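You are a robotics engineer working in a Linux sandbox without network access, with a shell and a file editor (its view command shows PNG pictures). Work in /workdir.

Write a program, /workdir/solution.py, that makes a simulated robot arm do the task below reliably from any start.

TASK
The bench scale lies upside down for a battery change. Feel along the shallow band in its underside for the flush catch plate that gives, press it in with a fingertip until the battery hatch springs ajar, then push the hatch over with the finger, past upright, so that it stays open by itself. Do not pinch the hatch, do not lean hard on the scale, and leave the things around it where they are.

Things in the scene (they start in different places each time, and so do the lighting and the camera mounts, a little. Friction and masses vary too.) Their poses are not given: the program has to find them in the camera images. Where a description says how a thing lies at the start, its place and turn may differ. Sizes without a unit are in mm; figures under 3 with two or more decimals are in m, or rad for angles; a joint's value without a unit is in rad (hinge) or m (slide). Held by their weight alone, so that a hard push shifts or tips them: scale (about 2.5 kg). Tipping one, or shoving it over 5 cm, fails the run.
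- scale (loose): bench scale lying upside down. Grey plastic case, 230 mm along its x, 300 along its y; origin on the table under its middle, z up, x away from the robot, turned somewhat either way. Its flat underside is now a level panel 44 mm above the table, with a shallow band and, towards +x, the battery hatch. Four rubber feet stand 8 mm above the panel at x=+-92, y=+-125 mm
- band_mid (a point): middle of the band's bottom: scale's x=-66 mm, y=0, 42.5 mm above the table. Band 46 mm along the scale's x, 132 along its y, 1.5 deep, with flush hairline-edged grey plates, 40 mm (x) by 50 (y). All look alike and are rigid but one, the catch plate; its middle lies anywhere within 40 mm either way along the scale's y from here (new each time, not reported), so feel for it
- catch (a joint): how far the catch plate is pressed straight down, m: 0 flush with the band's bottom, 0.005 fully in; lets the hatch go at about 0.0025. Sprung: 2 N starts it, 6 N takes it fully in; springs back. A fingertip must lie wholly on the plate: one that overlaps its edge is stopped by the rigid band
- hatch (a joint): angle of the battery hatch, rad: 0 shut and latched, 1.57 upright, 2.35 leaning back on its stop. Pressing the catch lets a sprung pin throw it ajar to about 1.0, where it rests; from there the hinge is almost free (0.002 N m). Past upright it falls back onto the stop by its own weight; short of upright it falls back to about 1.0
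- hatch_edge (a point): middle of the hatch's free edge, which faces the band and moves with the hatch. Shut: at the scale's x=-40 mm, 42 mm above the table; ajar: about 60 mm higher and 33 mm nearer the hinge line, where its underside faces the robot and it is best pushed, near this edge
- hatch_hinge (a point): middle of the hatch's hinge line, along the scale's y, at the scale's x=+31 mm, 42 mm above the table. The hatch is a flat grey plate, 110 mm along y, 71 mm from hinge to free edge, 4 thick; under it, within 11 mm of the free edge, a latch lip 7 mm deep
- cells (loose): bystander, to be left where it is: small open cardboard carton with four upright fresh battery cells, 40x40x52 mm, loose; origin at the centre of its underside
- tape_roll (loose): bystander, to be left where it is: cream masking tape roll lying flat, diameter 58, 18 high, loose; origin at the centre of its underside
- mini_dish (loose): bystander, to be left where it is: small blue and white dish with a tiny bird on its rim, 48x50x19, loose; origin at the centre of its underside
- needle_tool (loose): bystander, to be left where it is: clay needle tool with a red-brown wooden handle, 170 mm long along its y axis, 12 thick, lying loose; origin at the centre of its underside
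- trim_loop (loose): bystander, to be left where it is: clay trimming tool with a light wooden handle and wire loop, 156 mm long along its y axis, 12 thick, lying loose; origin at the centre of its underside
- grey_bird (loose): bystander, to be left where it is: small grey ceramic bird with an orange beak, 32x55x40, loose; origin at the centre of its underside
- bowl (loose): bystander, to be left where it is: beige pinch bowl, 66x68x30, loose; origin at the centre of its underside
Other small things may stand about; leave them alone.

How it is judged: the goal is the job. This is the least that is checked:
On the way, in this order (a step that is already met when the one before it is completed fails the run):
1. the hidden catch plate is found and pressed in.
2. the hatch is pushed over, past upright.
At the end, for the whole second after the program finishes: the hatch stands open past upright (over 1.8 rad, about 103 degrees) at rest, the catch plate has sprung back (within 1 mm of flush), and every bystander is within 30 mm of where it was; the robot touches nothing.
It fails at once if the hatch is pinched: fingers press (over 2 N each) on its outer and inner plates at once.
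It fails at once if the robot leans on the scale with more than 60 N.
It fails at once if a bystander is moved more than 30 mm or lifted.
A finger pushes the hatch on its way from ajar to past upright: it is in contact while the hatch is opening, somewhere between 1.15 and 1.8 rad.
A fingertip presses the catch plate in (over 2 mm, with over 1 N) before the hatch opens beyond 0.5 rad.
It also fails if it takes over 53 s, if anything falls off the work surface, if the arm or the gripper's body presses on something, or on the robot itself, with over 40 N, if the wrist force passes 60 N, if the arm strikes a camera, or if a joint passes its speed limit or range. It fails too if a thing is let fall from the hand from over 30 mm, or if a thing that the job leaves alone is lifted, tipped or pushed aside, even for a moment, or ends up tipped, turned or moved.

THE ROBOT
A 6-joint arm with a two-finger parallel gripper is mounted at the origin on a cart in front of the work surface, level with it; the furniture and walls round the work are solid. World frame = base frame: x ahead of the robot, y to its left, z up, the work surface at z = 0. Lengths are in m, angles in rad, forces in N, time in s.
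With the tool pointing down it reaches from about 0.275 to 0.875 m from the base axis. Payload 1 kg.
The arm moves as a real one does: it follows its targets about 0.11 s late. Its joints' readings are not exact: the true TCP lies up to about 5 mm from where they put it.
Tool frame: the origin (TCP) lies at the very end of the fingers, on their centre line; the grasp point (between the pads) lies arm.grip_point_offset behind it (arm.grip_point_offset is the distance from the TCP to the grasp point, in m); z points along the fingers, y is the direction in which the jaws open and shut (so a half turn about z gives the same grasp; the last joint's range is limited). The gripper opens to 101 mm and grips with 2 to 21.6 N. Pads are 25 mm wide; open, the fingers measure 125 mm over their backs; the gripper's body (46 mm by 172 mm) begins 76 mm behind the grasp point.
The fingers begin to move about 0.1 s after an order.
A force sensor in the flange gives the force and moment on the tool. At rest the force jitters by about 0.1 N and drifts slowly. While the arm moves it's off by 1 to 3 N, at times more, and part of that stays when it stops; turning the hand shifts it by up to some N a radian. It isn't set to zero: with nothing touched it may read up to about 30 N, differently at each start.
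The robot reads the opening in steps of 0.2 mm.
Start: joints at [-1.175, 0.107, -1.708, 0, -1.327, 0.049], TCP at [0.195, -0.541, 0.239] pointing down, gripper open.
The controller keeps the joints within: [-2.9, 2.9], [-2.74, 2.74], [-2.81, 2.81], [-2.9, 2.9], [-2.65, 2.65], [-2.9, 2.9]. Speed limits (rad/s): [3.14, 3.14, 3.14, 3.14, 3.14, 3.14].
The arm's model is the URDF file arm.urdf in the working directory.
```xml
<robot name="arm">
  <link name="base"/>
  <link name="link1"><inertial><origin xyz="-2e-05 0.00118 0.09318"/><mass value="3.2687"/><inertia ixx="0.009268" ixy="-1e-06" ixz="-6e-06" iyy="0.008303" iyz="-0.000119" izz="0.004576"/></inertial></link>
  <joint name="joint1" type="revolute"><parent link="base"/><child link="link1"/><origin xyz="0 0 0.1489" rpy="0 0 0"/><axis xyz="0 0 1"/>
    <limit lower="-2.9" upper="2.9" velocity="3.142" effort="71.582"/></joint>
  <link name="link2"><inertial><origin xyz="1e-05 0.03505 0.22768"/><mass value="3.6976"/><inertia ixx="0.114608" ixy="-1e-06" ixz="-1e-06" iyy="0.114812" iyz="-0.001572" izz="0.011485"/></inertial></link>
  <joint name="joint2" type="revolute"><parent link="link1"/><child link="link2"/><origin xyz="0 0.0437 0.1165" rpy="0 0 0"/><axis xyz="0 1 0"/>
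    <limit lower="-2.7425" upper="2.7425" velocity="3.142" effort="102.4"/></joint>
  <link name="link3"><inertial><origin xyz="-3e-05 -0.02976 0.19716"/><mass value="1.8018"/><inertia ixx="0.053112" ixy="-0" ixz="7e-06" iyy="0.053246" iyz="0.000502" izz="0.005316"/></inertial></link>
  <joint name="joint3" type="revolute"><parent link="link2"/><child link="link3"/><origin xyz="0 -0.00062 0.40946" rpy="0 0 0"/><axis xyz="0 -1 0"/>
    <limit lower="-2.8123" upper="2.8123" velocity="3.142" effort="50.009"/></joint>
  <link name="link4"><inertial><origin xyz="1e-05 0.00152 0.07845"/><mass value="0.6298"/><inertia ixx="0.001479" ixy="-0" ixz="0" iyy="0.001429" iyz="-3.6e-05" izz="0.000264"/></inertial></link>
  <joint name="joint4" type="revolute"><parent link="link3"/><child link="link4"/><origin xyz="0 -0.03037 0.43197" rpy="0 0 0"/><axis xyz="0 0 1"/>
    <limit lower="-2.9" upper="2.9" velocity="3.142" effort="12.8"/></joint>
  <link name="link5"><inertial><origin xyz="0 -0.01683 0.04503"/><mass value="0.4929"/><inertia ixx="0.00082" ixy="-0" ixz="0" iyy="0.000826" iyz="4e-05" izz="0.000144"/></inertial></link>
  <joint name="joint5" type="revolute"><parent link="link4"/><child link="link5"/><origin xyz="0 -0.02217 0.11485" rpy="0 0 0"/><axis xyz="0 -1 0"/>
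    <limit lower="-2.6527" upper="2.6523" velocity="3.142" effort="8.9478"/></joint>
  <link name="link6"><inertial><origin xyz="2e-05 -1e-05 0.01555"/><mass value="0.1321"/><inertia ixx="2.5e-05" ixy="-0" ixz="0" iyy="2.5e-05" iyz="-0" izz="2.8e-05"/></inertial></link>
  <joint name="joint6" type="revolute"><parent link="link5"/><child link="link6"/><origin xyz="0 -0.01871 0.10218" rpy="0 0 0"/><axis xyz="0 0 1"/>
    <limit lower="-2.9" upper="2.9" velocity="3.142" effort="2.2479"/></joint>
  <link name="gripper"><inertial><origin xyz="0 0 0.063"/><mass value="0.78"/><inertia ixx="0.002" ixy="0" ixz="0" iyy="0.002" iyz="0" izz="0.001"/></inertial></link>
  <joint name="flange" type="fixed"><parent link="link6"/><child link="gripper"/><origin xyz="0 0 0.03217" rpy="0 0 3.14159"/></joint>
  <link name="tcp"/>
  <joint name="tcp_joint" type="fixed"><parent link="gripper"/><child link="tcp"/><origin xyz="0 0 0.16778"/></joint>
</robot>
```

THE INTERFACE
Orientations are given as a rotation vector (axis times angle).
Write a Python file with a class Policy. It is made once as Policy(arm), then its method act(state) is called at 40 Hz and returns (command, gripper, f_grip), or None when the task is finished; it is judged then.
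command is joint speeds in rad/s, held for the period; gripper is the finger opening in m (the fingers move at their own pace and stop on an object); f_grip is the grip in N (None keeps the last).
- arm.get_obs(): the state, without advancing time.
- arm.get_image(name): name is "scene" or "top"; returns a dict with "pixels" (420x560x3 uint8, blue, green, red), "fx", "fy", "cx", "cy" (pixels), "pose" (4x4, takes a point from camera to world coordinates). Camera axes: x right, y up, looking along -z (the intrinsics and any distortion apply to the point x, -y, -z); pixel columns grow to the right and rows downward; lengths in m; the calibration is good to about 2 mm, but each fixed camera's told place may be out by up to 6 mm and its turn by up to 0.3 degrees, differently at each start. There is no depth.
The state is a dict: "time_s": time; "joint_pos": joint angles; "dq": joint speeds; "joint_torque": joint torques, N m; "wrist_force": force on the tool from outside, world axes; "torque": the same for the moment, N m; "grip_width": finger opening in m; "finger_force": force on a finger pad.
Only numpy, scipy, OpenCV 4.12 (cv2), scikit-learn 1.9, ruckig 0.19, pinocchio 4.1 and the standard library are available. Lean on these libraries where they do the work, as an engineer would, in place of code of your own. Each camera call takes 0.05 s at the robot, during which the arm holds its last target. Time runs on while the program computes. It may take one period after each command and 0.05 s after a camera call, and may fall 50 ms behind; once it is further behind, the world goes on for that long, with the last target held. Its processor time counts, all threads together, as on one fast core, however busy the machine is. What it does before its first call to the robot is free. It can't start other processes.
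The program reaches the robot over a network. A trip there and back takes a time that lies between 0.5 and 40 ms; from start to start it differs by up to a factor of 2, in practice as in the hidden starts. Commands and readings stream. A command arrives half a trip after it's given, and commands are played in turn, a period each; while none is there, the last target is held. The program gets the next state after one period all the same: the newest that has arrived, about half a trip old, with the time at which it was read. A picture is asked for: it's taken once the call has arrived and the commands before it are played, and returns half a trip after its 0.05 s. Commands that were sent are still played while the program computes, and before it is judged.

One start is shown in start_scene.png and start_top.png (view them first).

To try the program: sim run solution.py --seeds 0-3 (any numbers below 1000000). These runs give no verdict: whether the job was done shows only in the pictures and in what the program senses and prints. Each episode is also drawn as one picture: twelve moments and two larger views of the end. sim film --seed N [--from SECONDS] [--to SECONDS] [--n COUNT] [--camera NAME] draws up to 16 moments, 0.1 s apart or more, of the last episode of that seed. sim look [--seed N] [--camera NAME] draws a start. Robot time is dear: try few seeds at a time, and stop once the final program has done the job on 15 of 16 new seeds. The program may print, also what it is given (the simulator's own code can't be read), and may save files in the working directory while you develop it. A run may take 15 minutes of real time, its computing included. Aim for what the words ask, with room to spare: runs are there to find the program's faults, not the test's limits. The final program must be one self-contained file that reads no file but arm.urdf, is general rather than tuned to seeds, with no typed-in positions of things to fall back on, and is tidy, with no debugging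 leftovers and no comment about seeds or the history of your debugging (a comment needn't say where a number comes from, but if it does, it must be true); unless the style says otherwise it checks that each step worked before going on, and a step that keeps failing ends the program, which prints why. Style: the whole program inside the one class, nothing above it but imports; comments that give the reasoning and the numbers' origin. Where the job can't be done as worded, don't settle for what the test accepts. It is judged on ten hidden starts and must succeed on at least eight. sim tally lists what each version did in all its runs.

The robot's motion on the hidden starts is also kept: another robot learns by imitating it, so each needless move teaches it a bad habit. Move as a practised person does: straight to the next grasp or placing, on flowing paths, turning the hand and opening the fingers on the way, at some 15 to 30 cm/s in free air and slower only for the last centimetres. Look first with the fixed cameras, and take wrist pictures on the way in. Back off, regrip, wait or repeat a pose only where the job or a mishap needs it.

View /workdir/start_scene.png

View /workdir/start_top.png

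```bash
cd /workdir; ls -la; cat arm.urdf | head -50; sim --help; sim run --help; sim look --help; sim film --help; nproc
```

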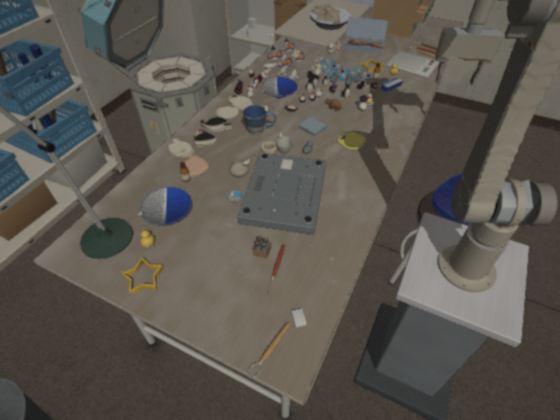

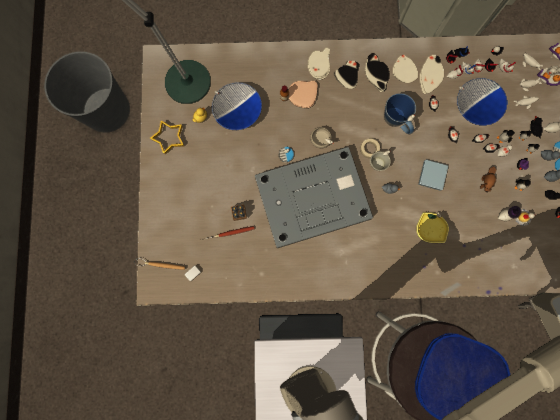

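```text
total 620
drwxr-xr-x  3 agent agent   4096 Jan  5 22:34 .
drwxr-xr-x 23 root  root    4096 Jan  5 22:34 ..
-rw-r--r--  1 agent agent   3043 Jan  1  1970 arm.urdf
drwxr-xr-x  2 agent agent   4096 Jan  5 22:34 pics
-rw-r--r--  1 agent agent 302574 Jan  1  1970 start_scene.png
-rw-r--r--  1 agent agent 312575 Jan  1  1970 start_top.png
<robot name="arm">
  <link name="base"/>
  <link name="link1"><inertial><origin xyz="-2e-05 0.00118 0.09318"/><mass value="3.2687"/><inertia ixx="0.009268" ixy="-1e-06" ixz="-6e-06" iyy="0.008303" iyz="-0.000119" izz="0.004576"/></inertial></link>
  <joint name="joint1" type="revolute"><parent link="base"/><child link="link1"/><origin xyz="0 0 0.1489" rpy="0 0 0"/><axis xyz="0 0 1"/>
    <limit lower="-2.9" upper="2.9" velocity="3.142" effort="71.582"/></joint>
  <link name="link2"><inertial><origin xyz="1e-05 0.03505 0.22768"/><mass value="3.6976"/><inertia ixx="0.114608" ixy="-1e-06" ixz="-1e-06" iyy="0.114812" iyz="-0.001572" izz="0.011485"/></inertial></link>
  <joint name="joint2" type="revolute"><parent link="link1"/><child link="link2"/><origin xyz="0 0.0437 0.1165" rpy="0 0 0"/><axis xyz="0 1 0"/>
    <limit lower="-2.7425" upper="2.7425" velocity="3.142" effort="102.4"/></joint>
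  <link name="link3"><inertial><origin xyz="-3e-05 -0.02976 0.19716"/><mass value="1.8018"/><inertia ixx="0.053112" ixy="-0" ixz="7e-06" iyy="0.053246" iyz="0.000502" izz="0.005316"/></inertial></link>
  <joint name="joint3" type="revolute"><parent link="link2"/><child link="link3"/><origin xyz="0 -0.00062 0.40946" rpy="0 0 0"/><axis xyz="0 -1 0"/>
    <limit lower="-2.8123" upper="2.8123" velocity="3.142" effort="50.009"/></joint>
  <link name="link4"><inertial><origin xyz="1e-05 0.00152 0.07845"/><mass value="0.6298"/><inertia ixx="0.001479" ixy="-0" ixz="0" iyy="0.001429" iyz="-3.6e-05" izz="0.000264"/></inertial></link>
  <joint name="joint4" type="revolute"><parent link="link3"/><child link="link4"/><origin xyz="0 -0.03037 0.43197" rpy="0 0 0"/><axis xyz="0 0 1"/>
    <limit lower="-2.9" upper="2.9" velocity="3.142" effort="12.8"/></joint>
  <link name="link5"><inertial><origin xyz="0 -0.01683 0.04503"/><mass value="0.4929"/><inertia ixx="0.00082" ixy="-0" ixz="0" iyy="0.000826" iyz="4e-05" izz="0.000144"/></inertial></link>
  <joint name="joint5" type="revolute"><parent link="link4"/><child link="link5"/><origin xyz="0 -0.02217 0.11485" rpy="0 0 0"/><axis xyz="0 -1 0"/>
    <limit lower="-2.6527" upper="2.6523" velocity="3.142" effort="8.9478"/></joint>
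  <link name="link6"><inertial><origin xyz="2e-05 -1e-05 0.01555"/><mass value="0.1321"/><inertia ixx="2.5e-05" ixy="-0" ixz="0" iyy="2.5e-05" iyz="-0" izz="2.8e-05"/></inertial></link>
  <joint name="joint6" type="revolute"><parent link="link5"/><child link="link6"/><origin xyz="0 -0.01871 0.10218" rpy="0 0 0"/><axis xyz="0 0 1"/>
    <limit lower="-2.9" upper="2.9" velocity="3.142" effort="2.2479"/></joint>
  <link name="gripper"><inertial><origin xyz="0 0 0.063"/><mass value="0.78"/><inertia ixx="0.002" ixy="0" ixz="0" iyy="0.002" iyz="0" izz="0.001"/></inertial></link>
  <joint name="flange" type="fixed"><parent link="link6"/><child link="gripper"/><origin xyz="0 0 0.03217" rpy="0 0 3.14159"/></joint>
  <link name="tcp"/>
  <joint name="tcp_joint" type="fixed"><parent link="gripper"/><child link="tcp"/><origin xyz="0 0 0.16778"/></joint>
</robot>usage: sim [-h] {run,look,film,tally} ...

positional arguments:
  {run,look,film,tally}

options:
  -h, --help            show this help message and exit
usage: sim run [-h] [--seeds SEEDS] [--film] program

positional arguments:
  program

options:
  -h, --help     show this help message and exit
  --seeds SEEDS
  --film
usage: sim look [-h] [--seed SEED] [--camera CAMERA]

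options:
  -h, --help       show this help message and exit
  --seed SEED
  --camera CAMERA
usage: sim film [-h] [--seed SEED] [--from START] [--to STOP] [--n N]
                [--camera CAMERA]

options:
  -h, --help       show this help message and exit
  --seed SEED
  --from START
  --to STOP
  --n N
  --camera CAMERA
4
```

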